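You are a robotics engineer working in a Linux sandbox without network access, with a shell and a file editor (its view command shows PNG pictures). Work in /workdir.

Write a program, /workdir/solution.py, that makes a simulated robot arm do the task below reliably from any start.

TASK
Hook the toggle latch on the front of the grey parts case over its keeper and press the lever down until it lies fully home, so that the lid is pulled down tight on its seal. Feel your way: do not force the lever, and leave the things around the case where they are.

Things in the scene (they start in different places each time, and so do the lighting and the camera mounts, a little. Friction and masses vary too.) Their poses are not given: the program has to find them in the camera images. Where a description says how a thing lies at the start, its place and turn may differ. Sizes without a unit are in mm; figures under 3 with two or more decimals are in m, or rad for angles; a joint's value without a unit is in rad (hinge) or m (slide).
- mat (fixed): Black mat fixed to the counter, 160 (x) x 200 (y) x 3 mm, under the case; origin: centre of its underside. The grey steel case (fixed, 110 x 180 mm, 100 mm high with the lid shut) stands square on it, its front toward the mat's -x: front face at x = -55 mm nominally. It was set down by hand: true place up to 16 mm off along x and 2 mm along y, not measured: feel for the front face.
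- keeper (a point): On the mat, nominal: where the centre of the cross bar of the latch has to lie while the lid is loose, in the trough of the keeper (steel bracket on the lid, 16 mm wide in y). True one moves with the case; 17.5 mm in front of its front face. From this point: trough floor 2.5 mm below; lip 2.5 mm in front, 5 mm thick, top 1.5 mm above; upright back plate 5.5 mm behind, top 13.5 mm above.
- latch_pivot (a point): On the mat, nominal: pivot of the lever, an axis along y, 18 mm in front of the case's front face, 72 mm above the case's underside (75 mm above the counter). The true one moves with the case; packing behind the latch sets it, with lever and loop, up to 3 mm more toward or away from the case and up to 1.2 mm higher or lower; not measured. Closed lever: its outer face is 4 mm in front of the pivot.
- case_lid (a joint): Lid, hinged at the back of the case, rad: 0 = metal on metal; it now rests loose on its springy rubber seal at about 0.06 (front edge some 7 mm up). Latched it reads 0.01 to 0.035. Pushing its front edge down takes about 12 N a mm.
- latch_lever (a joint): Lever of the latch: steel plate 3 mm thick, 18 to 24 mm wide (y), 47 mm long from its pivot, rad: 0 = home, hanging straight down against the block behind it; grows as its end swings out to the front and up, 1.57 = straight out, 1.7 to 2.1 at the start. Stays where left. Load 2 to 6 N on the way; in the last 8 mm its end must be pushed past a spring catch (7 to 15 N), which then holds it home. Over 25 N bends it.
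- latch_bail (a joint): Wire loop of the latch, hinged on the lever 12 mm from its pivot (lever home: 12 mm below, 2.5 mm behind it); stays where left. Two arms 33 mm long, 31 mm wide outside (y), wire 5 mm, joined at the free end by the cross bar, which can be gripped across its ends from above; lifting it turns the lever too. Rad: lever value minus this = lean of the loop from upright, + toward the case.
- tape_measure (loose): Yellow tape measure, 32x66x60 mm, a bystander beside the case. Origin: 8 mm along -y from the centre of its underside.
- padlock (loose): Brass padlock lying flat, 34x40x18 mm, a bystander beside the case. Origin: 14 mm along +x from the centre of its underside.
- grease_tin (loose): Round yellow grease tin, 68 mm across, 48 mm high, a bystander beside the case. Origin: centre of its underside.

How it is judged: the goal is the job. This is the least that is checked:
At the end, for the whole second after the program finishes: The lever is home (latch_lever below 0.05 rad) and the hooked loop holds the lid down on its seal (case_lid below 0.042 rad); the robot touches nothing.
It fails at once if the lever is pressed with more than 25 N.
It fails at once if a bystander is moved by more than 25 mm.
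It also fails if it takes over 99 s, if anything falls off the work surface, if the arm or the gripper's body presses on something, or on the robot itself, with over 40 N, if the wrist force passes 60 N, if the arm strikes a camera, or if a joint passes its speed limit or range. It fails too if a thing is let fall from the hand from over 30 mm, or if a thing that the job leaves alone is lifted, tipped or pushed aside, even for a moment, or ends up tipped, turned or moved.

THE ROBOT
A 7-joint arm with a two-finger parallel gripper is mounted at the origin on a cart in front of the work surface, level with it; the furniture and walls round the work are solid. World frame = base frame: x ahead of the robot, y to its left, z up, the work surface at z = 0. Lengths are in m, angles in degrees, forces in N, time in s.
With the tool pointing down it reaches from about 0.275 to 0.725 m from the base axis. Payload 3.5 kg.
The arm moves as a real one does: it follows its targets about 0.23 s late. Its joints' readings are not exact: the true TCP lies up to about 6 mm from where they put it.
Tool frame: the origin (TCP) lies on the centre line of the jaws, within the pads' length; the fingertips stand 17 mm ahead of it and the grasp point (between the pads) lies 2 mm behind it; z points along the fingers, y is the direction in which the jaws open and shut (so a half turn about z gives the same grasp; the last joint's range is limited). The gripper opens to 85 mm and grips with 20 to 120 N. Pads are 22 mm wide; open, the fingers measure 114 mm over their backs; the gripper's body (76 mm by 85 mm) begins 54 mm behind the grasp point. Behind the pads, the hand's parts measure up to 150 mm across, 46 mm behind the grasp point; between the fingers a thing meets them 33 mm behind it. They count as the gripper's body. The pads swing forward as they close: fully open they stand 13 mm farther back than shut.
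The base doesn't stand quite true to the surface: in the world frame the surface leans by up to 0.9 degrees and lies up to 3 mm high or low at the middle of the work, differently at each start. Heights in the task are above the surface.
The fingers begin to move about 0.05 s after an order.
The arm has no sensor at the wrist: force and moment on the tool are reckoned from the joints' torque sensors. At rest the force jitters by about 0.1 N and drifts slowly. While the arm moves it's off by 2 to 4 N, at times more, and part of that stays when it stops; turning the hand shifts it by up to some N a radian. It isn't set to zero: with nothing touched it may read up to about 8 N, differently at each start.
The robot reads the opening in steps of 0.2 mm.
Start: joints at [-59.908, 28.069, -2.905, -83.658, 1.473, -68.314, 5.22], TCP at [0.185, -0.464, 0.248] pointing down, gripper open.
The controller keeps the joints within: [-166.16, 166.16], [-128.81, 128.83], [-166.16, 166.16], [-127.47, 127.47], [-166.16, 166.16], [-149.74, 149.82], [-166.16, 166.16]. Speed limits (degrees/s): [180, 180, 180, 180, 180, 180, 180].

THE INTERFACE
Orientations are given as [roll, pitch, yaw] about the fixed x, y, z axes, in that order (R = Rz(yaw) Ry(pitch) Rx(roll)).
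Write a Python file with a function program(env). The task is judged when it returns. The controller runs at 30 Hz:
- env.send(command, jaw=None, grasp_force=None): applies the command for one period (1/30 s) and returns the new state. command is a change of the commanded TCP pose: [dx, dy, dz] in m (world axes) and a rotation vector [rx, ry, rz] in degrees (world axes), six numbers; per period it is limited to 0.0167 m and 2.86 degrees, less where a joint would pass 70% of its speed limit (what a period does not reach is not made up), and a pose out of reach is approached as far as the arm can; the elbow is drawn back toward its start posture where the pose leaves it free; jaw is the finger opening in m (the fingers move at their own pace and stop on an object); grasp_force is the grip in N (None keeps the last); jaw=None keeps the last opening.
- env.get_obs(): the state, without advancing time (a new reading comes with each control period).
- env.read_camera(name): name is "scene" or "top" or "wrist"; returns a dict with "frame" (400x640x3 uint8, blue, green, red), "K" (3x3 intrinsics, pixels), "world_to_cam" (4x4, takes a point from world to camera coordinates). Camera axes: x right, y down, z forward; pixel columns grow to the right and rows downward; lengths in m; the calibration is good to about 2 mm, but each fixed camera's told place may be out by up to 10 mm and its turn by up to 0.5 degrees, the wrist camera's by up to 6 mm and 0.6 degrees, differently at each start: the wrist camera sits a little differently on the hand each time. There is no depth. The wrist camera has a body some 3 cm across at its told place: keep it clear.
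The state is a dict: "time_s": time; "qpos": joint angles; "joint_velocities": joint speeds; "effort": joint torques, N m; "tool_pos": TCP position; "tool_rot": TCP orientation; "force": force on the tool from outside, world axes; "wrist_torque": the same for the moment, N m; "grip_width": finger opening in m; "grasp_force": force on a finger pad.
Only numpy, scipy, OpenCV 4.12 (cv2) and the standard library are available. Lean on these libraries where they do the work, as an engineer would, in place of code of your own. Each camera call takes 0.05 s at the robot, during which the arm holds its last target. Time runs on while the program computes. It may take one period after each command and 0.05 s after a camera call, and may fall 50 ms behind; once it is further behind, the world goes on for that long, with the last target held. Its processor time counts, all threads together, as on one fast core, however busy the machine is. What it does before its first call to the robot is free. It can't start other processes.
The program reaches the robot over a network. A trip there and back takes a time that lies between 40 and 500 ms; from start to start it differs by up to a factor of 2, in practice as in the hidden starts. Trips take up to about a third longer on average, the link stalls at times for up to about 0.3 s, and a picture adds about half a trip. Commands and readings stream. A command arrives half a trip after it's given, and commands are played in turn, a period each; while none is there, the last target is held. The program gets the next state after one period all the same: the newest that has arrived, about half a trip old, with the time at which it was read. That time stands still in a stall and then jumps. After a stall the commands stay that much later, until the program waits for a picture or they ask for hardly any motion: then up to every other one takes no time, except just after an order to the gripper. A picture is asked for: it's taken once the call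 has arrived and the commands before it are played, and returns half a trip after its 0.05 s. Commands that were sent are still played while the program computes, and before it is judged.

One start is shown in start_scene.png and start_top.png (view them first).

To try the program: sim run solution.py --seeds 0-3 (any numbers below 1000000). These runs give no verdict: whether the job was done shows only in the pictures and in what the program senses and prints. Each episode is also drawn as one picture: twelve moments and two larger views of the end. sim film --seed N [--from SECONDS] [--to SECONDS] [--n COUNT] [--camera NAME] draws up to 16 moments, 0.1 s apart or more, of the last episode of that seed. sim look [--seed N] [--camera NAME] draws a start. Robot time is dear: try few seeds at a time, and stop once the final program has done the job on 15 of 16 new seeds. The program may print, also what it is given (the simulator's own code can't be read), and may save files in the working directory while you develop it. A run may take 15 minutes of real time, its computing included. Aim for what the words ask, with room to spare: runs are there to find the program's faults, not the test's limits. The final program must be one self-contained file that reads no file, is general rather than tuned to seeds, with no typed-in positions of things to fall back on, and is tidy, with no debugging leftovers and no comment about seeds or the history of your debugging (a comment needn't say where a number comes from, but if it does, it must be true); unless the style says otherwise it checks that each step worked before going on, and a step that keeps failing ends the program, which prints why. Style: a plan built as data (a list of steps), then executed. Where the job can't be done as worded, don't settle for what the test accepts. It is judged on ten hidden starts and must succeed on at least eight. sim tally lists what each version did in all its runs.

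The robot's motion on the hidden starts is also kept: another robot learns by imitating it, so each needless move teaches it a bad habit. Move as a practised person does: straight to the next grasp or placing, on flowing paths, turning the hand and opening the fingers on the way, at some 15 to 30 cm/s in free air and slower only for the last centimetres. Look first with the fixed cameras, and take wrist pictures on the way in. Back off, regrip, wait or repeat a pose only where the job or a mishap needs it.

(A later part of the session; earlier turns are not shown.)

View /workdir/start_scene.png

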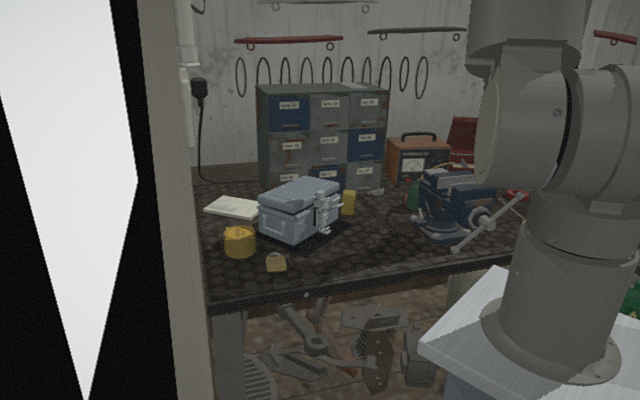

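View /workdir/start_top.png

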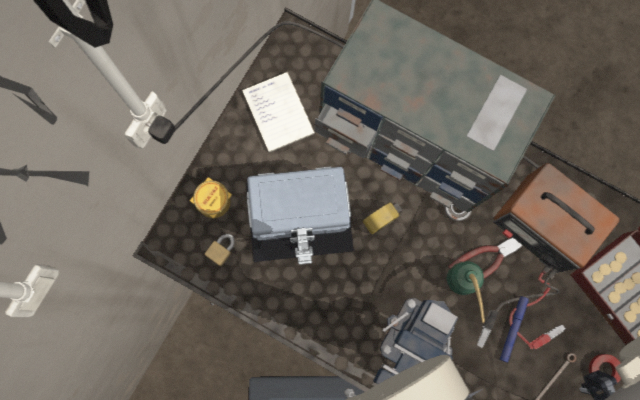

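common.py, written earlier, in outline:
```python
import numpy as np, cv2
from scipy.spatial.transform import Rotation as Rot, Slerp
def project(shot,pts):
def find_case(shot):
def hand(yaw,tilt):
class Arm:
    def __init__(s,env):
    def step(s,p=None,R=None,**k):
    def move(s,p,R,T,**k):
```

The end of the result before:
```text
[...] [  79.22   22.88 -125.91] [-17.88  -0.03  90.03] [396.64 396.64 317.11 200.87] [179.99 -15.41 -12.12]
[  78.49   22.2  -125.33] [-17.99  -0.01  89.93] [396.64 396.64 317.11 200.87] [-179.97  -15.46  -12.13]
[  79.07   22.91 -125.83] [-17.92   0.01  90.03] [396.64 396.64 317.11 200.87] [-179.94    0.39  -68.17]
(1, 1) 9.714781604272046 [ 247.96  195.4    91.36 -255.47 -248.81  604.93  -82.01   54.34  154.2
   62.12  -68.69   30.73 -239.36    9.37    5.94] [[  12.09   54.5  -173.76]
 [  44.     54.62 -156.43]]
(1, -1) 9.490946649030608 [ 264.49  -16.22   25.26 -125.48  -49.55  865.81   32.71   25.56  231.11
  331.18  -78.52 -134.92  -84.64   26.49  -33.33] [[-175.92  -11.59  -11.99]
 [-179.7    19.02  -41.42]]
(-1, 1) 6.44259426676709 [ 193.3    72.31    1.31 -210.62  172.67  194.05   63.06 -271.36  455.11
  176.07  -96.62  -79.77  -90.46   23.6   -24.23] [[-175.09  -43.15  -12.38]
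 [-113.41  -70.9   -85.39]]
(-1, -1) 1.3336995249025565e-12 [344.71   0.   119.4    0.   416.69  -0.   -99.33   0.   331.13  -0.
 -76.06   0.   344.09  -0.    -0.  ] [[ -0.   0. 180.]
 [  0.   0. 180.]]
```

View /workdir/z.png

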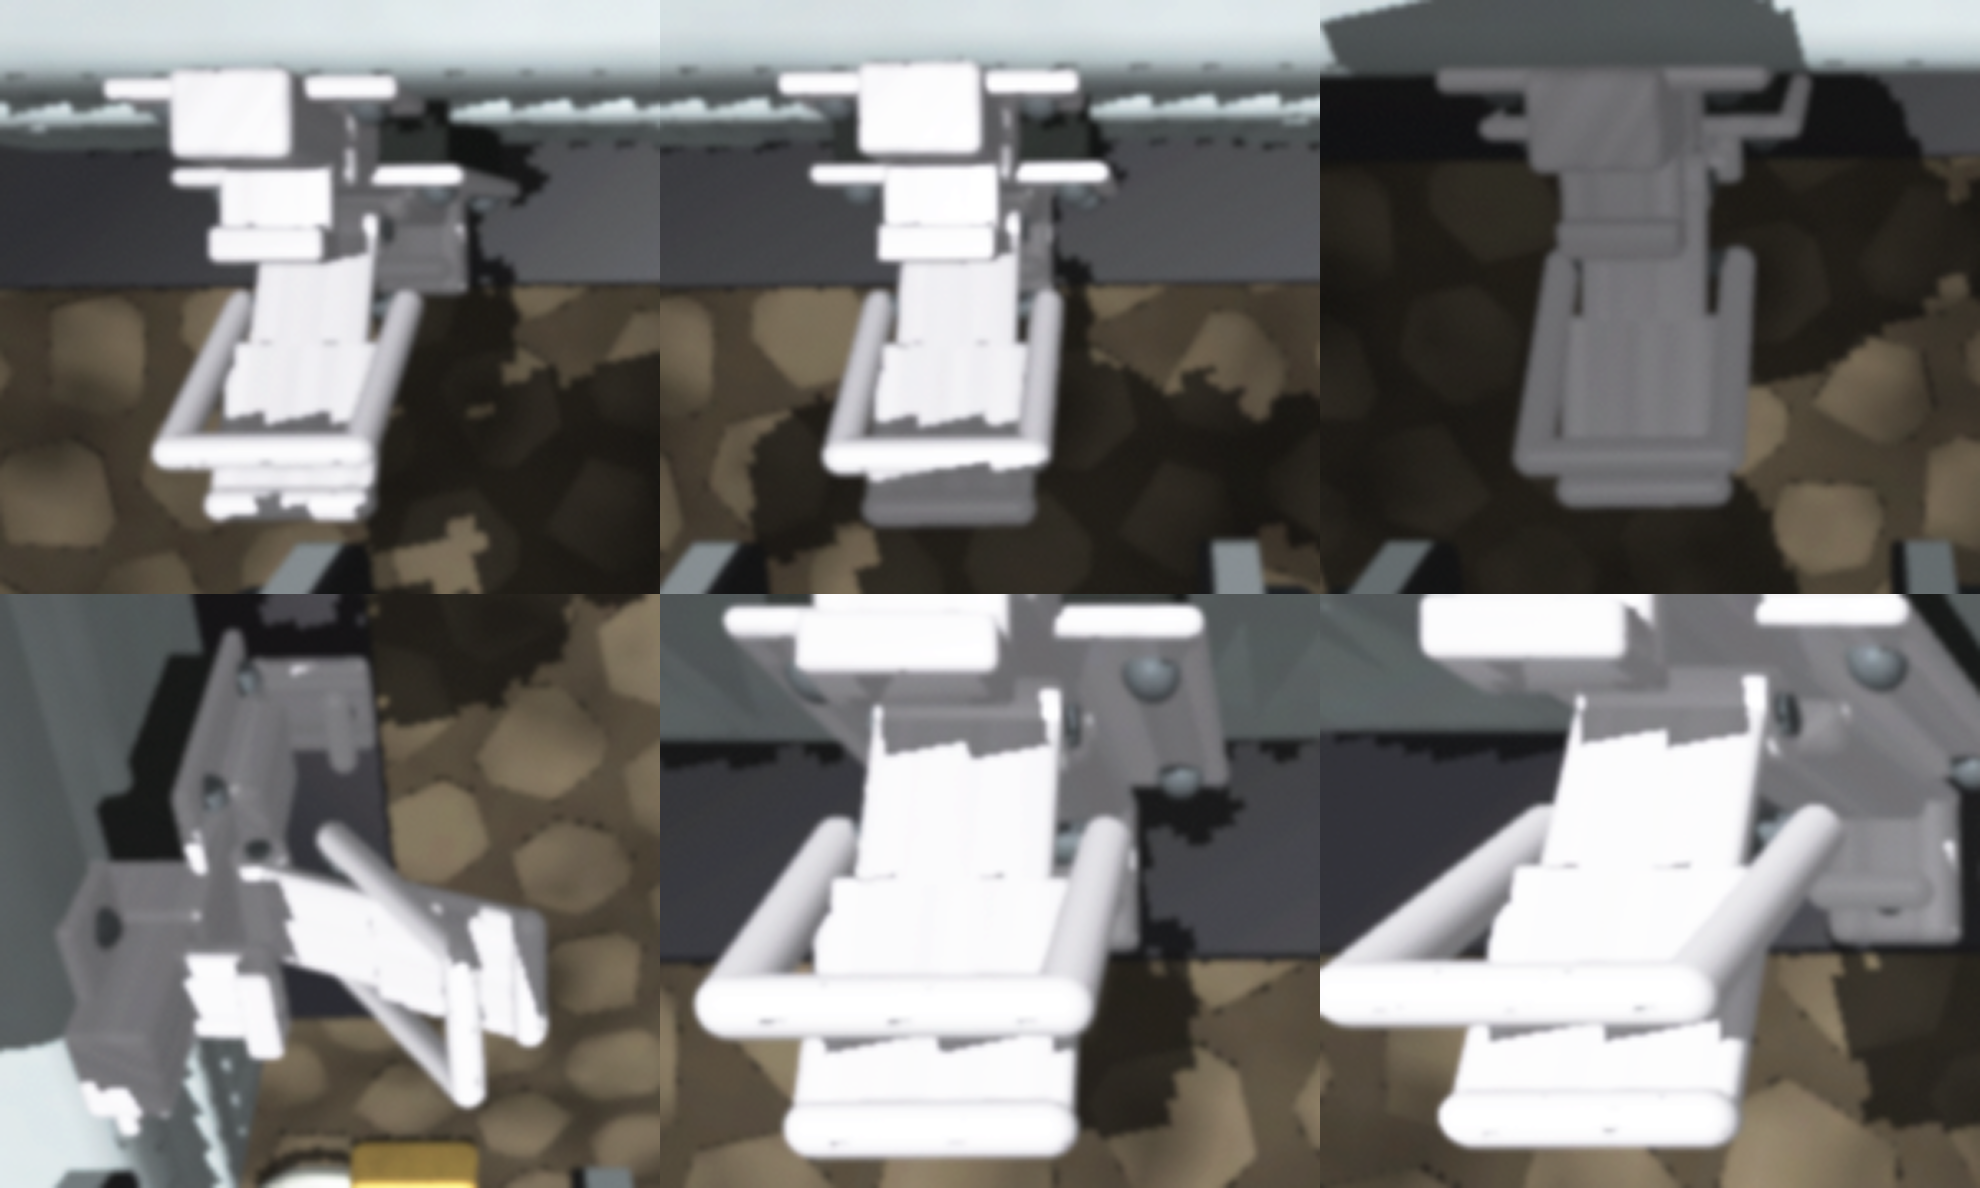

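```bash
cd /workdir; cat > calib.py <<'E'
import pickle,cv2,numpy as np
from common import *
from scipy.optimize import least_squares
np.set_printoptions(precision=2,suppress=True,linewidth=150)
d=pickle.load(open('data/ex0.pkl','rb')); S=d['shots']
o=S[0]['obs'];T=np.eye(4);T[:3,:3]=Rot.from_euler('xyz',o['tool_rot'],degrees=True).as_matrix();T[:3,3]=o['tool_pos']
M=S[0]['world_to_cam']@T
off={2:(80,100,0,0),3:(160,100,660,0),4:(150,100,1320,0),5:(150,90,0,594),6:(120,0,660,594),7:(0,0,1320,594)}
def px(i,u,v):
    x,y,a,b=off[i]; return np.array([x+(u-a+.5)/3.3-.5,y+(v-b+.5)/3.3-.5])
pts={'barL':{2:(170,452),3:(842,456),4:(1532,456),5:(467,1088),6:(727,1007)},
'barR':{2:(357,452),3:(1032,456),4:(1730,456),6:(1060,1005),7:(1682,994)},
'beadL':{2:(220,505),3:(878,509),4:(1572,490),6:(812,1130),7:(1467,1118)},
'beadR':{3:(1020,509),4:(1717,490),6:(1050,1129),7:(1708,1118)},
'hingeR':{2:(407,305),3:(1047,305),4:(1740,262),5:(333,838),6:(1107,840),7:(1818,828)},
'lipFL':{2:(210,260),3:(879,259),6:(797,671),7:(1423,657)},
'lipFR':{2:(323,260),3:(994,259),6:(997,669),7:(1624,656)},
'blkFL':{2:(172,156),3:(860,153),4:(1528,168)},
'blkFR':{2:(291,156),3:(980,152)},
'blkBR':{2:(291,70),3:(980,63)},
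'lidplR':{2:(396,87),3:(1078,82),4:(1770,78)},
'lidplL':{2:(105,89),3:(779,83),4:(1438,80)},
'baseR':{2:(461,175),3:(1108,172),6:(1202,620),7:(1905,608)}}
Rc=Rot.from_euler('z',d['yaw'])
for k,v in pts.items():
    f=lambda X:np.concatenate([project(S[i],d['P']+Rc.apply(X/1000))-px(i,*uv) for i,uv in v.items()])
    r=least_squares(f,np.zeros(3)); print(k,r.x,r.fun)
out=[]
for i in (0,4,6,7):
    s=S[i]; w=s['obs']['grip_width']*1000; tip=17+np.sqrt(57.15**2-(w/2-4.9)**2)-56.94
    f=cv2.resize(s['frame'][240:380,40:440],None,fx=4,fy=4,interpolation=cv2.INTER_CUBIC)
    for sg in (1,-1):
        q=np.array([[11,sg*w/2,tip],[11,sg*(w/2+7),tip],[11,sg*(w/2+7),tip-37.5],[11,sg*w/2,tip-37.5]])/1000
        uv=project(dict(s,world_to_cam=M),q); cv2.polylines(f,[np.int32((uv-[40,240]+.5)*4)],True,(0,0,255))
    out.append(f)
cv2.imwrite('z.png',cv2.resize(np.vstack(out),None,fx=.8,fy=.8,interpolation=cv2.INTER_AREA))
for l in d['log'][-95::3]: print(l['time_s'],l['cmd']*1000,l['tool_pos']*1000,l['qpos'],l['force'],l['grip_width'])
E
python3 calib.py
```

View /workdir/z.png

```text
barL [-30.55  21.14  27.89] [ 1.7  -1.47 -0.28 -1.71 -0.95 -0.88  2.59  3.3   1.    0.9 ]
barR [-30.58  -6.06  30.49] [ 0.75 -0.84  0.63 -1.05 -1.25  1.33 -0.11 -0.12  0.05  0.48]
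beadL [-39.75  17.53  21.09] [ 0.73 -0.71  0.29 -0.55 -0.34  1.2  -0.86 -0.49  0.46  0.56]
beadR [-39.72  -3.16  20.87] [ 0.57 -0.81 -0.61  0.87 -0.4  -0.44  0.42  0.44]
hingeR [-9.92 -5.49  1.61] [ 1.29 -1.67  0.79 -1.95 -0.77 -0.97  1.88  3.89  0.04  0.17  1.35  1.42]
lipFL [-3.7  15.11 28.39] [ 0.63 -0.18  0.63 -0.51 -0.37 -0.33 -0.35  0.72]
lipFR [-3.7  -0.93 28.56] [ 0.47 -0.28  0.9  -0.62 -0.24 -0.17 -0.55  0.68]
blkFL [10.12 15.85 37.29] [ 1.08 -0.05 -0.43 -0.74 -0.57  0.76]
blkFR [ 9.84 -0.26 38.77] [ 0.    0.2  -0.   -0.19]
blkBR [21.35 -0.29 38.27] [ 0.    0.14 -0.   -0.14]
lidplR [ 20.13 -12.76  31.46] [ 1.01 -0.06  0.63 -0.72 -1.46  0.73]
lidplL [20.   27.75 31.4 ] [ 0.89 -0.13  0.33 -0.46 -1.08  0.61]
baseR [  9.93 -15.44   6.09] [ 0.93 -0.09  0.65 -0.43 -0.24 -0.35 -0.73  0.67]
14.925 [416.39  32.65 140.15] [425.86  28.65 144.4 ] [  20.41   23.22   -8.03 -117.47    0.1   -28.93   39.07] [ 1.29  0.07 -0.21] 0.049965999999999997
15.025 [415.7   32.8  140.04] [422.64  29.57 143.98] [  23.11   23.04   -9.52 -119.43   -1.98  -26.29   37.69] [ 0.09 -0.76 -0.95] 0.049965999999999997
15.1167 [415.47  32.85 140.  ] [420.31  30.35 143.75] [  25.28   23.04  -10.86 -120.8    -3.36  -24.32   36.62] [ 1.64 -1.04 -0.48] 0.049965999999999997
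15.225 [415.45  32.85 139.97] [418.79  31.25 144.46] [  27.32   23.05  -12.26 -121.87   -4.36  -22.61   35.57] [ 1.49 -0.13  1.1 ] 0.049965999999999997
15.325 [415.36  32.87 138.56] [417.6   31.17 144.09] [  28.64   23.28  -13.3  -122.4    -4.71  -21.61   34.78] [1.22 0.31 0.59] 0.049965999999999997
15.4167 [415.03  32.94 133.5 ] [416.76  30.63 143.3 ] [  29.4    23.58  -13.97 -122.59   -4.74  -21.11   34.21] [ 1.43 -0.23 -0.  ] 0.04648
15.5167 [414.43  33.07 124.26] [416.58  30.13 142.83] [  29.91   23.84  -14.48 -122.61   -4.64  -20.85   33.7 ] [ 2.11  0.06 -0.22] 0.032038
15.625 [413.61  33.24 111.76] [416.08  29.98 141.38] [  30.28   24.18  -14.9  -122.61   -4.13  -20.51   33.2 ] [1.59 0.3  0.94] 0.031042
15.7167 [412.7   33.43  97.83] [416.42  30.26 138.37] [  30.51   24.76  -15.17 -122.66   -3.6   -19.82   32.76] [2.65 0.11 0.8 ] 0.031042
15.825 [411.84  33.62  84.62] [415.68  30.43 130.57] [  30.69   25.98  -15.4  -122.98   -2.73  -18.35   32.13] [ 2.23 -1.21  2.44] 0.031042
15.9167 [411.16  33.76  74.14] [414.78  30.6  120.91] [  30.75   27.46  -15.49 -123.39   -1.77  -16.58   31.46] [0.75 0.07 1.75] 0.031042
16.025 [410.74  33.85  67.66] [413.85  30.88 107.51] [  30.75   29.54  -15.48 -123.89   -0.38  -14.11   30.46] [ 0.45  0.1  -0.11] 0.031042
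16.125 [410.58  33.89  65.2 ] [412.81  30.54  94.93] [  30.69   31.53  -15.43 -124.31    1.05  -11.81   29.4 ] [-0.45 -0.57  1.01] 0.031042
16.225 [410.56  33.89  65.  ] [411.82  30.7   83.46] [  30.54   33.31  -15.21 -124.61    2.46   -9.84   28.31] [-0.19  0.45  1.52] 0.031042
16.3167 [410.56  33.89  65.  ] [411.07  30.78  75.57] [  30.39   34.53  -15.01 -124.76    3.59   -8.53   27.4 ] [0.56 0.15 0.82] 0.031042
16.4167 [410.56  33.89  65.  ] [410.75  30.83  70.76] [  30.29   35.29  -14.9  -124.81    4.57   -7.72   26.57] [-0.01 -0.2   1.34] 0.031042
16.525 [410.56  33.89  65.  ] [410.27  30.76  68.6 ] [  30.26   35.62  -14.89 -124.8     5.38   -7.37   25.84] [-0.1  -0.04  1.04] 0.031042
16.6167 [410.56  33.89  65.  ] [409.44  30.84  67.57] [  30.27   35.76  -14.89 -124.79    5.95   -7.3    25.31] [-0.3   0.38  0.45] 0.031042
16.975 [410.56  33.89  65.  ] [410.86  30.72  67.3 ] [  30.43   36.06  -15.26 -124.22    7.73   -7.47   23.6 ] [-1.39  0.58 -0.15] 0.031042
17.075 [410.45  33.34  65.  ] [410.86  30.81  67.27] [  30.48   36.1   -15.32 -124.15    7.96   -7.53   23.37] [-1.18  0.56 -0.06] 0.031042
17.175 [409.81  30.35  65.  ] [410.76  30.85  67.24] [  30.51   36.12  -15.36 -124.11    8.09   -7.57   23.23] [-0.89  0.79 -0.19] 0.026227999999999998
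17.275 [408.56  24.47  65.  ] [410.67  30.8   67.22] [  30.53   36.14  -15.4  -124.06    8.33   -7.62   22.97] [-0.77  0.8  -0.05] 0.011453999999999999
17.3667 [406.92  16.77  65.  ] [410.53  30.64  67.19] [  30.5    36.14  -15.43 -124.02    8.65   -7.65   22.51] [-1.07  1.51  0.52] 0.000332
17.4667 [405.29   9.08  65.  ] [410.15  27.67  66.93] [  30.06   36.14  -15.43 -124.02    9.06   -7.65   21.65] [-0.58  1.73 -0.26] 0.0
17.5667 [404.04   3.2   65.  ] [409.47  21.85  67.  ] [  29.09   35.98  -15.32 -124.17    9.54   -7.56   20.36] [ 0.6   1.88 -0.64] 0.0
17.675 [403.4   0.2  65. ] [407.51  14.87  67.02] [  27.69   35.61  -14.98 -124.6    10.13   -7.31   18.64] [0.64 1.51 0.14] 0.0
17.775 [403.29  -0.35  65.  ] [406.     8.18  67.18] [  26.32   35.26  -14.66 -124.93   10.73   -7.13   16.93] [ 0.85  1.5  -0.69] 0.0
17.8667 [403.29  -0.35  65.  ] [404.94   2.92  67.31] [  25.25   35.02  -14.43 -125.13   11.28   -7.02   15.5 ] [ 1.01  2.27 -0.46] 0.0
17.975 [403.29  -0.35  65.  ] [404.1   -0.95  67.33] [  24.46   34.86  -14.29 -125.24   11.86   -6.98   14.24] [1.04 1.79 0.39] 0.0
18.0667 [403.29  -0.35  65.  ] [403.78  -2.33  67.29] [  24.18   34.82  -14.26 -125.24   12.26   -6.98   13.53] [0.92 0.98 0.02] 0.0
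18.1667 [403.29  -0.35  65.  ] [403.27  -2.71  67.06] [  24.09   34.82  -14.26 -125.24   12.66   -6.98   12.99] [1.52 0.92 0.48] 0.0
18.275 [403.29  -0.35  65.  ] [402.57  -2.45  66.8 ] [  24.08   34.82  -14.26 -125.22   13.05   -7.04   12.53] [1.58 0.2  0.87] 0.0
```

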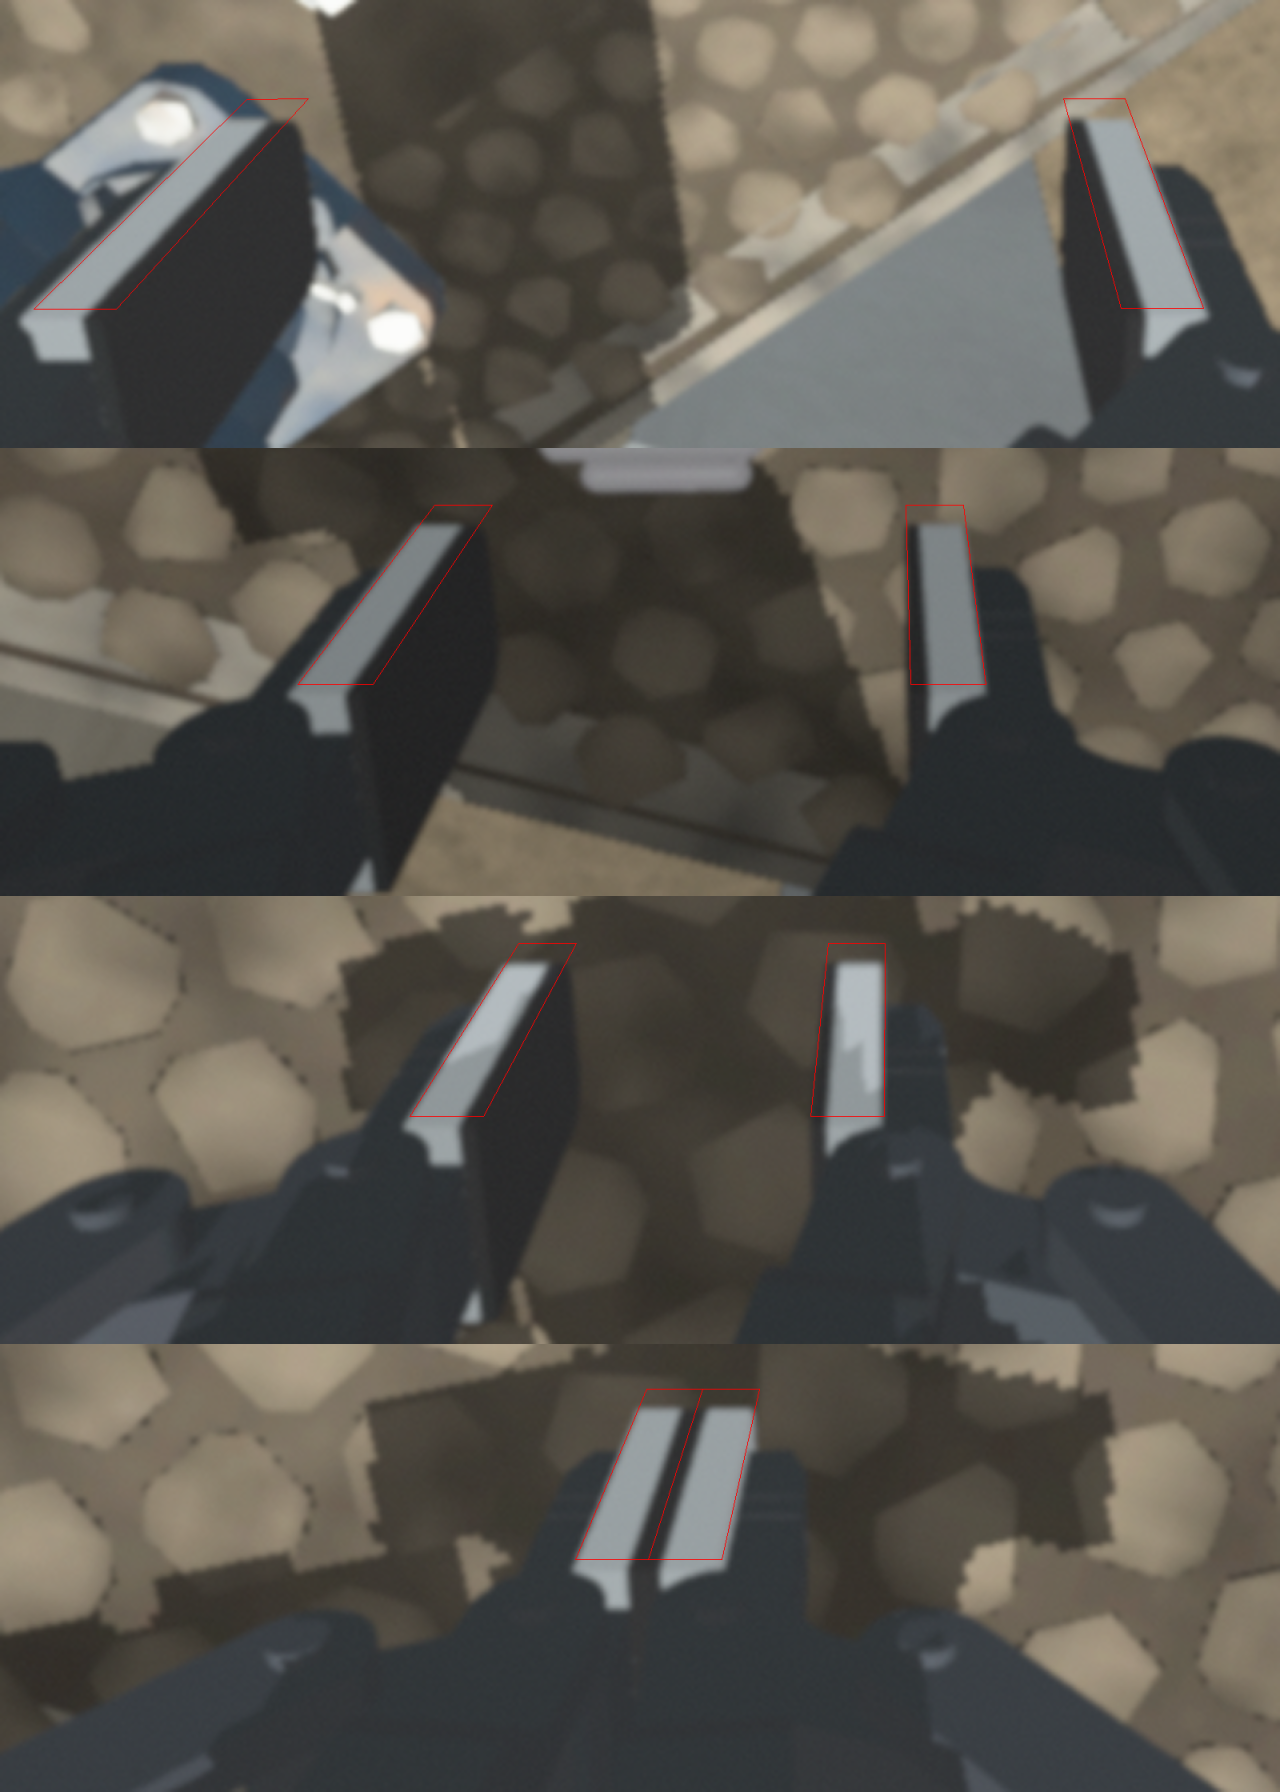

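```bash
cd /workdir; cat > p_vision.py <<'E'
"""Hook the toggle latch of the parts case over its keeper and press the lever home.

Lengths are in mm, angles in rad and forces in N, except at the robot's interface.
The case frame has its origin at the nominal lever pivot, x into the case and z up.
"""
from collections import namedtuple
from itertools import product

import cv2
import numpy as np
from scipy.interpolate import CubicSpline
from scipy.ndimage import gaussian_filter1d, map_coordinates
from scipy.optimize import least_squares
from scipy.spatial.transform import Rotation

# The latch.
LEVER_LENGTH = 47.0
LEVER_FACE = 4.0                        # outer face, in front of the pivot
HINGE = np.array([2.5, 0.0, -12.0])     # hinge of the loop on the closed lever
LOOP_LENGTH = 33.0
LOOP_WIDTH = 31.0
WIRE_RADIUS = 2.5
CASE_FRONT = 18.0
PIVOT_HEIGHT = 75.0
KEEPER = np.array([0.5, 0.0, 26.0])     # cross bar in the trough, against the lip

# The hand.
PAD_HALF_WIDTH = 11.0
RATE = 30.0


class StepFailed(Exception):
    """A step of the plan did not have the effect it should have."""


def frame(position, axis="z", angle=0.0):
    """4x4 pose: a turn about one axis, then a shift. Arguments may be stacks."""
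    position, angle = np.asarray(position, float), np.asarray(angle, float)
    pose = np.tile(np.eye(4), np.broadcast_shapes(position.shape[:-1], angle.shape) + (1, 1))
    turn = angle[..., None] * np.eye(3)["xyz".index(axis)]
    pose[..., :3, :3] = Rotation.from_rotvec(turn).as_matrix()
    pose[..., :3, 3] = position
    return pose


def transform(pose, points):
    return np.asarray(points) @ pose[:3, :3].T + pose[:3, 3]


def unit(vectors):
    return vectors / np.linalg.norm(vectors, axis=-1, keepdims=True)


def tip_reach(opening):
    """How far the fingertips, which swing on links, stand ahead of the TCP."""
    return np.sqrt(57.2 ** 2 - (opening / 2 - 4.9) ** 2) - 40.0


# ---------------------------------------------------------------- seeing

class Picture:
    """A calibrated picture, reduced to a channel in which bare steel is bright."""

    def __init__(self, shot):
        self.K = np.array(shot["K"])
        self.from_world = np.array(shot["world_to_cam"], float)
        self.from_world[:3, 3] *= 1000
        blue, _, red = cv2.split(shot["frame"].astype(np.float32))
        self.steel = np.maximum(1.4 * blue - 0.4 * red, 0) + 15

    def pixels(self, camera_points):
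        image = camera_points @ self.K.T
        return image[..., :2] / image[..., 2:]

    def sample(self, pixels):
        return map_coordinates(self.steel, [pixels[..., 1], pixels[..., 0]], order=1, mode="nearest")

    def contains(self, pixels):
        return np.all((pixels > 3) & (pixels < np.array(self.steel.shape[::-1]) - 4), axis=-1)

    def outline(self, edges, pose):
        """Pixels and outward normals of a part's rounded edges, given its pose in the camera."""
        turn = np.swapaxes(pose[..., :3, :3], -1, -2)
        centre = edges[:, :3] @ turn + pose[..., None, :3, 3]
        tangent = edges[:, 3:6] @ turn
        rim = centre + edges[:, 6:] * unit(np.cross(tangent, centre))
        pixels = self.pixels(rim)
        along = unit(self.pixels(rim + tangent) - pixels)
        return pixels, along[..., ::-1] * [1, -1]

    def contrast(self, edges, poses):
        """How well the outline runs between bright inside and dark outside, for each pose."""
        pixels, normals = self.outline(edges, poses)
        ratio = self.sample(pixels - 1.5 * normals) / self.sample(pixels + 1.5 * normals)
        return (np.tanh(1.5 * np.log(ratio)) * self.contains(pixels)).mean(axis=-1)

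    def snap(self, pixels, normals, reach):
        """The bright-to-dark edges within reach along the normals, each with a weight of 0 to 1."""
        steps = np.arange(-reach - 2, reach + 2.01, 0.1)
        lines = pixels[:, None] + steps[:, None] * normals[:, None]
        along = normals[:, None, ::-1] * [1, -1]
        profile = np.mean([self.sample(lines + shift * along) for shift in (-1, 0, 1)], axis=0)
        fall = -10 * gaussian_filter1d(profile, 6, order=1) / profile.mean(axis=1, keepdims=True)
        peaks = (fall >= np.roll(fall, 1, 1)) & (fall >= np.roll(fall, -1, 1)) & (abs(steps) <= reach)
        merit = fall * peaks / (1 + (steps / reach) ** 2)
        weights = np.clip((merit.max(axis=1) - 0.02) / 0.12, 0, 1) * self.contains(pixels)
        return pixels + steps[merit.argmax(axis=1), None] * normals, weights


def edge(start, end, count, radius=0.0):
    """Rows of (centre, tangent, radius) along an edge; seen from above, the part is on its right."""
    tangent = unit(np.subtract(end, start, dtype=float))
    return np.c_[np.linspace(start, end, count), np.tile([*tangent, radius], (count, 1))]


def mirrored(*edges):
    """The edges of a part's left half, together with those of its right half."""
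    half = np.vstack(edges)
    return np.vstack([half, half * [1, -1, 1, -1, 1, -1, 1]])


LID_FRONT = mirrored(edge((21, 32, 29), (21, 80, 29), 12, 3))
LID_SIDES = mirrored(edge((28, 87, 30), (60, 87, 28), 10, 3))
LID = np.vstack([LID_FRONT, LID_SIDES])
LOOP = mirrored(edge((0, 13, 32), (0, 13, 2), 14, WIRE_RADIUS),
                edge((0, 1, 33), (0, 13, 33), 6, WIRE_RADIUS),
                edge((0, 9, 33), (0, 1, 33), 4, WIRE_RADIUS),
                edge((0, 13.3, 0), (0, 12.7, 0), 2, WIRE_RADIUS))
LEVER = mirrored(edge((-2.5, 1, -46), (-2.5, 10, -46), 6, 2.2),
                 edge((-2.5, 10.3, -46.5), (-2.5, 10.3, -45.5), 3, 2.2))


def pad_edges(opening):
    """The light strips on the pads' sides that face the wrist camera, in the tool frame."""
    x, tip = PAD_HALF_WIDTH, tip_reach(opening)
    inner, outer = opening / 2 + 1.6, opening / 2 + 7.4
    return mirrored(edge((x, inner, tip - 34), (x, inner, tip - 3), 8),
                    edge((x, inner + 1, tip), (x, outer - 1, tip), 6),
                    edge((x, outer, tip - 10), (x, outer, tip - 34), 8))


View = namedtuple("View", "picture mount pads")

# Layout of the estimate. CAMERA is the wrist camera's offset from its told place,
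# SWAY the change in the arm's reading error between an earlier view and the last.
ORIGIN, YAW, PACKING, LEVER_ANGLE, LEAN = slice(0, 3), 3, slice(4, 7), 7, 8
CAMERA, SWAY = slice(9, 12), slice(12, 15)
SPREAD = np.array([30, 30, 10, 0.1, 2.5, 0.3, 0.8, 0.2, 1.0, 5, 5, 5, 0.4, 0.4, 0.4])


def part_poses(estimate):
    """World poses of the case, the lever and the loop."""
    case = frame(estimate[..., ORIGIN], "z", estimate[..., YAW])
    lever = case @ frame(estimate[..., PACKING], "y", estimate[..., LEVER_ANGLE])
    loop = lever @ frame(HINGE, "y", estimate[..., LEAN] - estimate[..., LEVER_ANGLE])
    return case, lever, loop


def poses_in_view(estimate, view, earlier=False):
    """Poses of the case, the lever, the loop and the hand in the wrist camera."""
    offset = frame(estimate[..., CAMERA])
    camera = offset @ view.picture.from_world @ frame(estimate[..., SWAY] * earlier)
    return [camera @ pose for pose in part_poses(estimate)] + [offset @ view.mount]


def find_case(picture):
    """Match the plan of lid and latch to the top picture: (score, rough estimate)."""
    cell, half, lid_height = 2.5, 52, 106.0
    xs, ys = np.arange(250, 850, cell), np.arange(-400, 400, cell)
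    grid = np.stack(np.broadcast_arrays(xs[:, None], ys, lid_height), axis=-1)
    plan = np.sqrt(picture.sample(picture.pixels(transform(picture.from_world, grid))))
    a, b = np.mgrid[-half:half + 1, -half:half + 1] * cell

    def match(yaw):
        u, v = a * np.cos(yaw) + b * np.sin(yaw), b * np.cos(yaw) - a * np.sin(yaw)
        outside = np.minimum(np.maximum(abs(u) - 56, abs(v) - 91),
                             np.maximum(abs(u + 85) - 33, abs(v) - 13))
        template = np.float32(np.clip(0.5 - outside / cell, 0, 1))
        scores = cv2.matchTemplate(plan, template, cv2.TM_CCOEFF_NORMED, mask=np.float32(outside < 16))
        _, score, _, (j, i) = cv2.minMaxLoc(np.where(scores <= 1, scores, 0))
        return score, xs[i + half], ys[j + half], yaw

    best = max(match(yaw) for yaw in np.radians(np.arange(-42, 43, 12)))
    for step in np.radians([4, 1.4]):
        best = max(best, match(best[3] - step), match(best[3] + step))
    score, x, y, yaw = best
    estimate = np.zeros(len(SPREAD))
    estimate[ORIGIN] = transform(frame((x, y, PIVOT_HEIGHT), "z", yaw), (-55 - CASE_FRONT, 0, 0))
    estimate[[YAW, LEVER_ANGLE, LEAN]] = yaw, 1.9, -0.8
    return score, estimate


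def search_outlines(estimate, view):
    """Bring a rough estimate within a few pixels of the picture, a few unknowns at a time."""
    def span(reach, step):
        return np.arange(-reach, reach + step / 2, step)

    case, lever, loop, hand = range(4)
    x, camera, packing = ORIGIN.start, CAMERA.start, PACKING.start
    stages = [
        ({hand: view.pads}, {camera: span(8, 0.8), camera + 1: span(8, 0.8), camera + 2: span(7.5, 2.5)}),
        ({case: LID_FRONT}, {x: span(28, 0.8), YAW: span(0.06, 0.01)}),
        ({case: LID_SIDES}, {x + 1: span(28, 0.8), x + 2: span(15, 1.5)}),
        ({case: LID_FRONT}, {x: span(4, 0.4), YAW: span(0.02, 0.004)}),
        ({lever: LEVER, loop: LOOP}, {packing: span(3, 1), LEVER_ANGLE: span(0.3, 0.075), LEAN: span(1.0, 0.04)}),
    ]
    for parts, offsets in stages:
        grid = np.array(list(product(*offsets.values())))
        trials = np.tile(estimate, (len(grid), 1))
        trials[:, list(offsets)] += grid
        poses = poses_in_view(trials, view)
        scores = sum(len(edges) * view.picture.contrast(edges, poses[part]) for part, edges in parts.items())
        estimate = trials[scores.argmax()]
    return estimate


def fit_outlines(estimate, rough, views):
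    """Fit lid, lever, loop and pads to the views' edges.

    Returns the estimate and the share of the worst part's outline that was found.
    """
    def outlines(trial):
        return [(view.picture, *view.picture.outline(edges, pose))
                for view in views
                for edges, pose in zip((LID, LEVER, LOOP, view.pads),
                                       poses_in_view(trial, view, view is not views[-1]))]

    def misses(trial, found):
        return [((pixels - targets) * normals).sum(axis=-1)
                for (_, pixels, normals), (targets, _) in zip(outlines(trial), found)]

    def residuals(trial, found):
        weighted = [weights * miss / (1 + (miss / 0.7) ** 2) ** 0.35
                    for miss, (_, weights) in zip(misses(trial, found), found)]
        return np.concatenate(weighted + [(trial - rough) / SPREAD], axis=-1)

    def jacobian(trial, found):
        steps = 1e-4 * SPREAD
        return (residuals(trial + np.diag(steps), found) - residuals(trial, found)).T / steps

    for reach in (5, 3, 2):
        found = [picture.snap(pixels, normals, reach) for picture, pixels, normals in outlines(estimate)]
        estimate = least_squares(residuals, estimate, jacobian, x_scale=SPREAD, max_nfev=8, args=(found,)).x
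    shares = [np.mean((abs(miss) < 1.2) & (weights > 0.1))
              for miss, (_, weights) in zip(misses(estimate, found), found)]
    return estimate, np.reshape(shares, (len(views), -1)).mean(axis=0).min()
E
cat > p_arm.py <<'E'


# ---------------------------------------------------------------- moving

def hand_rotation(yaw, tilt):
    """The hand pointing down, its fingers swung by tilt toward the heading yaw."""
    return Rotation.from_euler("xyz", [np.pi, -tilt, yaw])


class Arm:
    """Streams hand poses (x, y, z, yaw, tilt) to the robot and keeps its newest readings."""

    def __init__(self, env):
        self.env = env
        self.read(env.get_obs())
        _, pitch, yaw = self.rotation.as_euler("xyz")
        self.target = np.r_[self.position, yaw, -pitch]
        self.target_rotation = self.rotation

    def read(self, state):
        self.time = state["time_s"]
        self.position = 1000 * np.array(state["tool_pos"])
        self.rotation = Rotation.from_euler("xyz", state["tool_rot"], degrees=True)
        self.force = np.array(state["force"])
        self.opening = 1000 * state["grip_width"]

    def send(self, pose, opening=None):
        rotation = hand_rotation(*pose[3:])
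        turn = (rotation * self.target_rotation.inv()).as_rotvec(degrees=True)
        grip = {} if opening is None else {"jaw": opening / 1000, "grasp_force": 20.0}
        self.read(self.env.send(np.r_[(pose[:3] - self.target[:3]) / 1000, turn], **grip))
        self.target, self.target_rotation = np.array(pose), rotation

    def glide(self, waypoints, speeds, opening=None, opening_after=0, stop=None):
        """Follow a smooth curve through the waypoints, each leg at no more than its speed.

        The fingers get their order once opening_after waypoints are passed.
        Returns False if stop() cut the move short.
        """
        poses = np.vstack([self.target, waypoints])
        legs = np.linalg.norm(np.diff(poses, axis=0) * [1, 1, 1, 100, 100], axis=1) + 1e-3
        knots = np.r_[0, np.cumsum(legs)]
        way = np.linspace(0, knots[-1], 200)
        limit = np.broadcast_to(speeds, legs.shape)[np.searchsorted(knots[1:-1], way)].astype(float)
        limit[[0, -1]] = 0
        speed = np.sqrt((limit ** 2 + 2 * ACCELERATION * abs(way[:, None] - way)).min(axis=1))
        times = np.r_[0, np.cumsum(2 * np.diff(way) / (speed[1:] + speed[:-1]))]
        curve = CubicSpline(knots, poses, bc_type="natural")
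        for gone in np.interp(np.arange(1, times[-1] * RATE + 1) / RATE, times, way):
            if opening is not None and gone >= knots[opening_after]:
                self.send(curve(gone), opening)
                opening = None
            else:
                self.send(curve(gone))
            if stop and stop():
                return False
        return True

    def hold_until(self, done, seconds):
        for _ in range(int(seconds * RATE)):
            if done():
                return True
            self.send(self.target)
        return done()

    def settle(self, within=8.0):
        """Wait until the readings show the hand at rest near its target."""
        trail = []

        def at_rest():
            trail.append((self.time, self.position))
            before = [position for time, position in trail if time <= self.time - 0.09]
            return (bool(before) and np.linalg.norm(before[-1] - self.position) < 0.3
                    and np.linalg.norm(self.position - self.target[:3]) < within)

        return self.hold_until(at_rest, 2.5)

    def rebase(self):
        """At rest in free air: count further commands from where the hand really is."""
        self.target[:3] = self.position
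        self.target_rotation = self.rotation
ACCELERATION=500.
E
cat > p_dev.py <<'E'


import pickle as _pk, os as _os
_program=program
class _Env:
    def __init__(s,env):
        s.env=env; s.log=[]; s.shots=[]; s.marks=[]
    def get_obs(s): return s.env.get_obs()
    def send(s,c,**k):
        o=s.env.send(c,**k); s.log.append(dict(o,target=_J[0].arm.target.copy())); return o
    def read_camera(s,n):
        d=s.env.read_camera(n); s.shots.append(dict(d,name=n,obs=s.env.get_obs(),i=len(s.log))); return d
_J=[]
_init=Job.__init__
def _i(s,*a): _J[:]=[s]; _init(s,*a)
Job.__init__=_i
def program(env):
    e=_Env(env)
    np.set_printoptions(precision=2,suppress=True,linewidth=200)
    try: _program(e)
    finally:
        j=_J[0]; key='%d_%d'%(len(_os.listdir('/workdir/runs')),_os.getpid())
        print('log',key,'est',j.estimate)
        _pk.dump(dict(log=e.log,shots=e.shots,est=j.estimate,rough=j.rough,mount=j.mount),open('/workdir/runs/%s.pkl'%key,'wb'))
E
cat > p_exp.py <<'E'

class Job:
    def __init__(s,env): s.env=env; s.arm=Arm(env); s.views=[]
    def pose(s,point,tool_point=(0,0,0),tilt=0.):
        yaw=s.estimate[YAW]
        return np.r_[transform(part_poses(s.estimate)[0],point)-hand_rotation(yaw,tilt).apply(tool_point),yaw,tilt]
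    def bar(s):
        c,_,l=part_poses(s.estimate); return transform(np.linalg.inv(c)@l,(0,0,33))
    def view(s):
        s.arm.settle(); p=Picture(s.env.read_camera('wrist')); s.arm.send(s.arm.target); s.arm.rebase()
        s.views.append(View(p,s.mount,pad_edges(s.arm.opening)))
def program(env):
    J=Job(env); A=J.arm
    top=Picture(env.read_camera('top'))
    T=frame(A.position); T[:3,:3]=A.rotation.as_matrix(); J.mount=Picture(env.read_camera('wrist')).from_world@T
    sc,J.rough=find_case(top); J.estimate=J.rough
    A.glide([J.pose((-52,-45,125))],280,opening=50); J.view()
    J.estimate,q=fit_outlines(search_outlines(J.rough,J.views[0]),J.rough,J.views); print(sc,J.rough[:4],J.estimate,q,J.bar())
    if q<0.3: return
    G=(4,0,9)
    A.glide([J.pose(J.bar()+(0,0,30),G),J.pose(J.bar(),G)],[200,80]); J.view()
    J.estimate,q=fit_outlines(J.estimate,J.rough,J.views); print(J.estimate,q,J.bar(),A.time)
E
mkdir -p runs; cat p_vision.py p_arm.py p_exp.py p_dev.py > ex2.py
cat > off0.py <<'E'
from p_vision import *
import pickle,time
np.set_printoptions(precision=2,suppress=True,linewidth=200)
def draw(est,views,box=None,z=3):
    out=[]
    for v in views:
        f=cv2.resize(v.picture.frame,None,fx=z,fy=z,interpolation=cv2.INTER_CUBIC)
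        for e,p in zip((LID,LEVER,LOOP,v.pads),poses_in_view(est,v,v is not views[-1])):
            for u in v.picture.outline(e,p)[0]: cv2.circle(f,tuple(np.int32(np.round((u+.5)*z-.5))),1,(0,0,255) if e is not LEVER else (0,255,0),-1)
        out.append(f)
    return out
def pic(s):
    p=Picture(s); p.frame=s['frame']; return p
if __name__=='__main__':
    d=pickle.load(open('data/ex0.pkl','rb')); S=d['shots']
    o=S[0]['obs'];T=frame(o['tool_pos']*1000);T[:3,:3]=Rotation.from_euler('xyz',o['tool_rot'],degrees=True).as_matrix()
    M=Picture(S[0]).from_world@T
    t=time.process_time();sc,r=find_case(Picture(d['top']));print(sc,r,time.process_time()-t)
    V=[View(pic(S[i]),M,pad_edges(50)) for i in (4,)]
    t=time.process_time();e=search_outlines(r,V[0]);print(e,time.process_time()-t)
    t=time.process_time();e,q=fit_outlines(e,r,V);print(e,q,time.process_time()-t)
    cv2.imwrite('z.png',np.vstack(draw(e,V)))
E
python3 off0.py
```

View /workdir/z.png

```text
0.9123086929321289 [498.44  14.43  75.    -0.2    0.     0.     0.     1.9   -0.8    0.     0.     0.     0.     0.     0.  ] 0.10734021199999999
[503.24  21.63  72.    -0.2   -1.     0.     0.     1.98  -0.6   -0.     1.6   -5.     0.     0.     0.  ] 0.133791373
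[503.76  21.09  73.85  -0.2   -0.2   -0.1    0.24   1.94  -0.67  -0.41   1.75  -3.5    0.     0.     0.  ] 0.6153846153846154 0.04926013799999995
```

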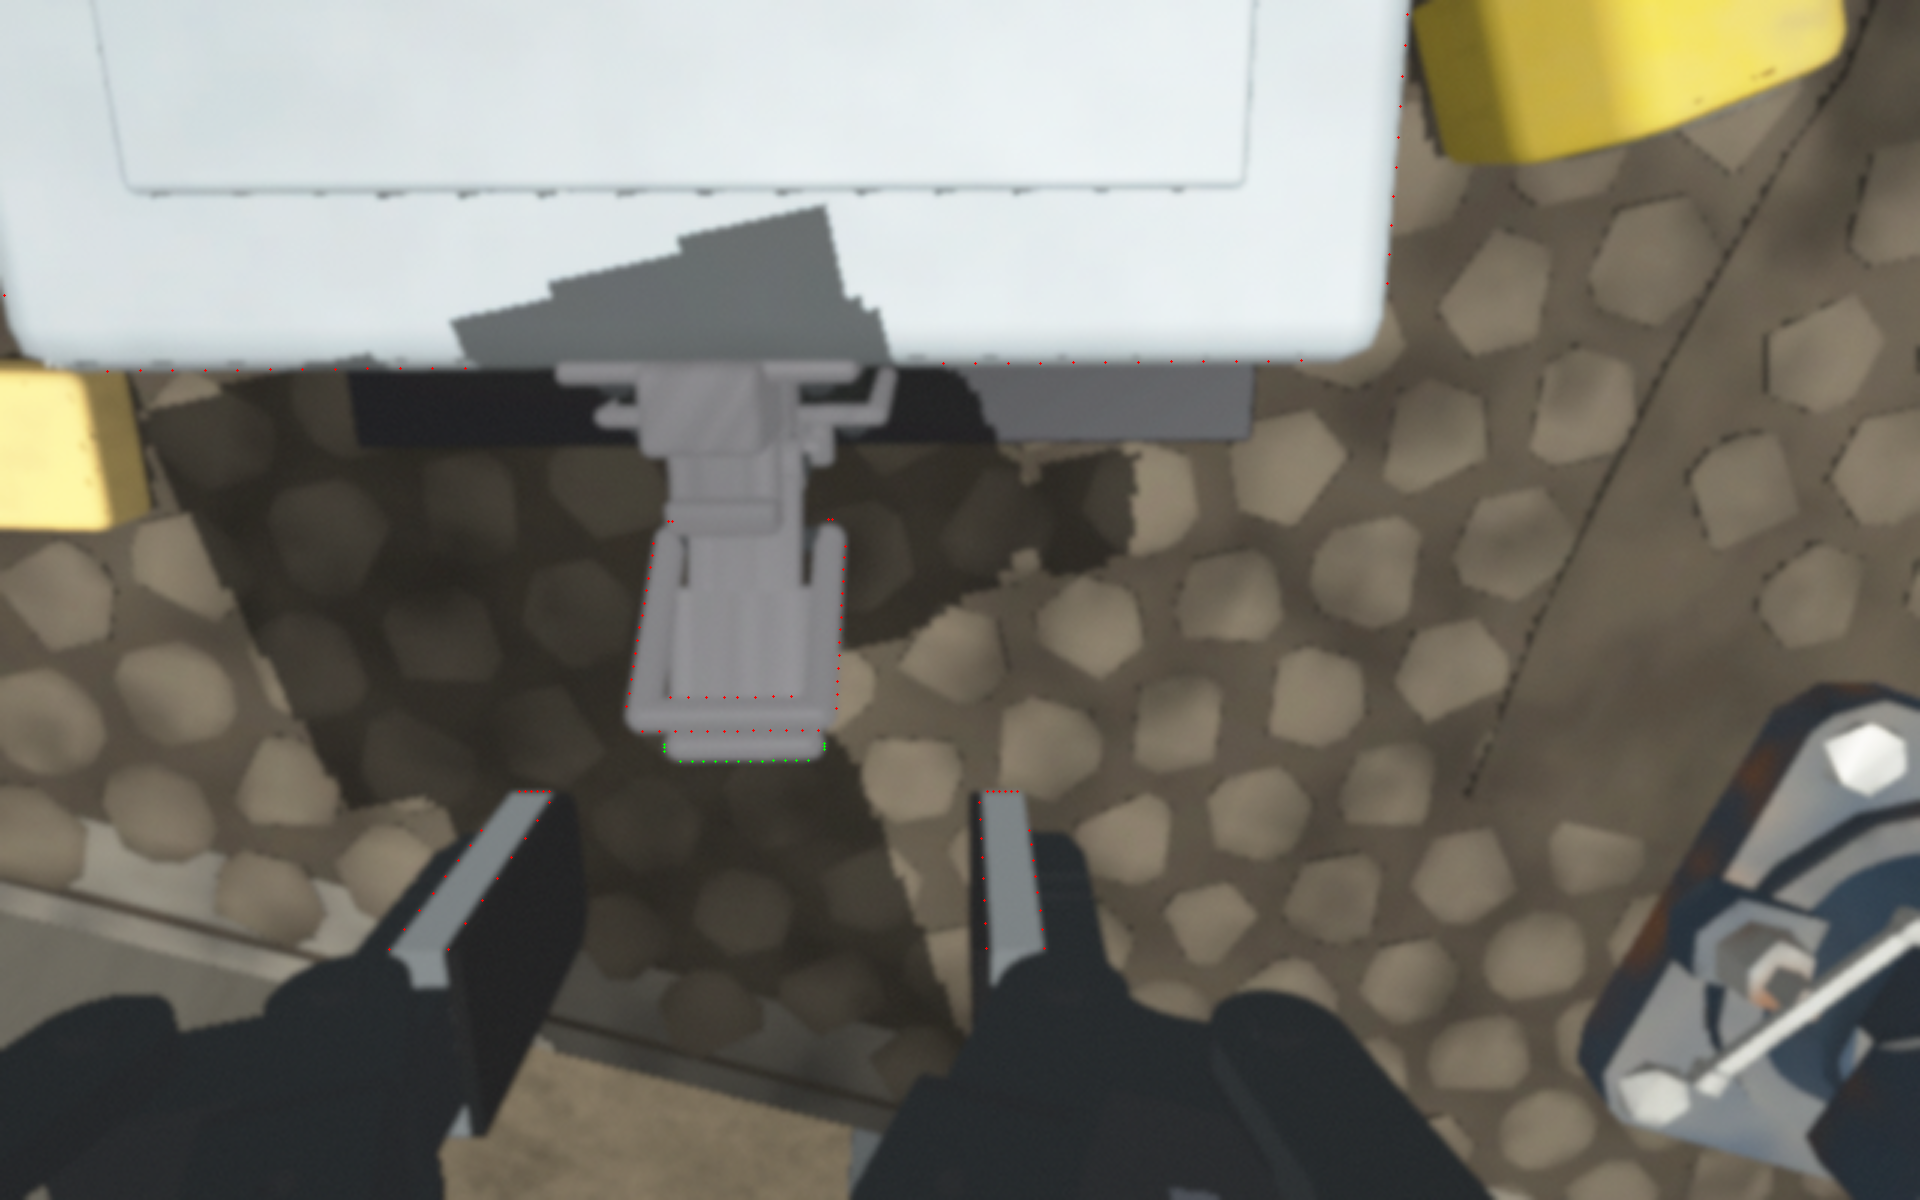

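```bash
cd /workdir; cat >> p_exp.py <<'E'
    def where(tp): return transform(np.linalg.inv(part_poses(J.estimate)[0]),A.position+A.rotation.apply(tp))
    def probe(name,pt,tp,lim,v=2.,tilt=0):
        A.settle(); f0=A.force.copy(); p=J.pose(pt,tp,tilt); d=unit(p[:3]-A.target[:3])
        r=A.glide([p],v,stop=lambda:-(A.force-f0)@d>lim); print(name,r,A.time,where(tp),A.force-f0)
        A.hold_until(lambda:False,0.7); print('   after',where(tp),A.force-f0)
    B=J.bar()
    A.glide([J.pose(B,G)],30); A.hold_until(lambda:False,0.2); f0=A.force.copy(); A.send(A.target,20); A.hold_until(lambda:False,0.8); print('grip',A.opening,A.force-f0,where(G))
    env.read_camera('wrist')
    A.glide([J.pose(p,G) for p in ((-20,0,34),(-8,0,35),(1,0,33))],40); print('over',A.force-f0)
    probe('back',(7,0,33),G,4)
    env.read_camera('wrist')
    A.glide([J.pose((2,0,32),G)],10)
    probe('floor',(2,0,22),G,5,3)
    A.glide([J.pose(where(G)+(0,0,0.5),G)],10)
    probe('lip',where(G)+(-5,0,0),G,4)
    A.glide([J.pose(where(G)+(0.7,0,0),G)],10); A.settle()
    A.send(A.target,44); A.hold_until(lambda:False,0.6); env.read_camera('wrist')
    E=(11,0,17); pk=J.estimate[PACKING]*(1,0,1)
    def lev(a): return J.pose(transform(frame(pk,'y',a),(-4,0,-41)),E,np.radians(np.interp(a,[0.3,1.4],[16,3])))
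    A.glide([J.pose((-15,0,20),E),J.pose((-36,0,13),E,0.04),lev(1.6)],80,opening=0,opening_after=1)
    A.settle(); env.read_camera('wrist'); f0=A.force.copy()
    r=A.glide([lev(a) for a in np.linspace(1.5,0.3,10)],20,stop=lambda:np.linalg.norm(A.force-f0)>14); print('swing',r,A.time)
    if r:
        r=A.glide([lev(a) for a in np.linspace(0.2,-0.08,4)],1.5,stop=lambda:np.linalg.norm(A.force-f0)>18); print('home',r,A.time)
    A.hold_until(lambda:False,0.2)
    A.glide([J.pose(where(E)+(-25,0,5),E,A.target[4]),J.pose((-55,0,60))],100); A.settle(); env.read_camera('wrist')
E
cat p_vision.py p_arm.py p_exp.py p_dev.py > ex2.py; sim run ex2.py --seeds 2
```

```text
seed 2: ran (37.09 s, 0.3 s of it while the program computed)
  peaks (forces smoothed over 0.04 s; joint_speed as a share of its limit): {'wrist_N': 18.99, 'joint_speed': 0.3}
  printed:
    0.924332857131958 [487.82 -21.58  75.    -0.15] [485.19 -29.25  75.45  -0.17  -0.99   0.13  -0.25   2.    -0.62   0.13   5.49   0.52   0.     0.     0.  ] 0.75 [-32.06   0.13  29.4 ]
    [484.75 -28.33  74.76  -0.17  -1.07  -0.14  -0.28   1.96  -0.62   0.14   5.28   1.08   0.41  -0.14   0.06] 0.6730769230769231 [-32.33  -0.14  28.82] 5.625
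    grip 29.548 [-1.85  2.22  2.95] [-32.2    0.07  28.75]
    over [-6.02  2.54 -4.83]
    back False 10.725 [ 1.06  0.14 31.35] [-3.72  2.76  2.67]
       after [ 1.09  0.13 31.3 ] [-5.77  2.97  4.87]
    floor False 14.8833 [ 0.68  0.23 24.55] [2.55 1.   5.29]
       after [ 0.64  0.23 23.9 ] [ 1.12  2.21 10.02]
    lip False 16.25 [ 0.56  0.25 23.81] [ 3.97 -1.13  1.05]
       after [ 0.53  0.26 23.8 ] [ 6.15 -1.97 -1.46]
    swing True 23.1583
    home False 32.925
    log 0_1232 est [484.75 -28.33  74.76  -0.17  -1.07  -0.14  -0.28   1.96  -0.62   0.14   5.28   1.08   0.41  -0.14   0.06]
seed 2 drawn, picture: /workdir/pics/film_4_2.png
1 run
```

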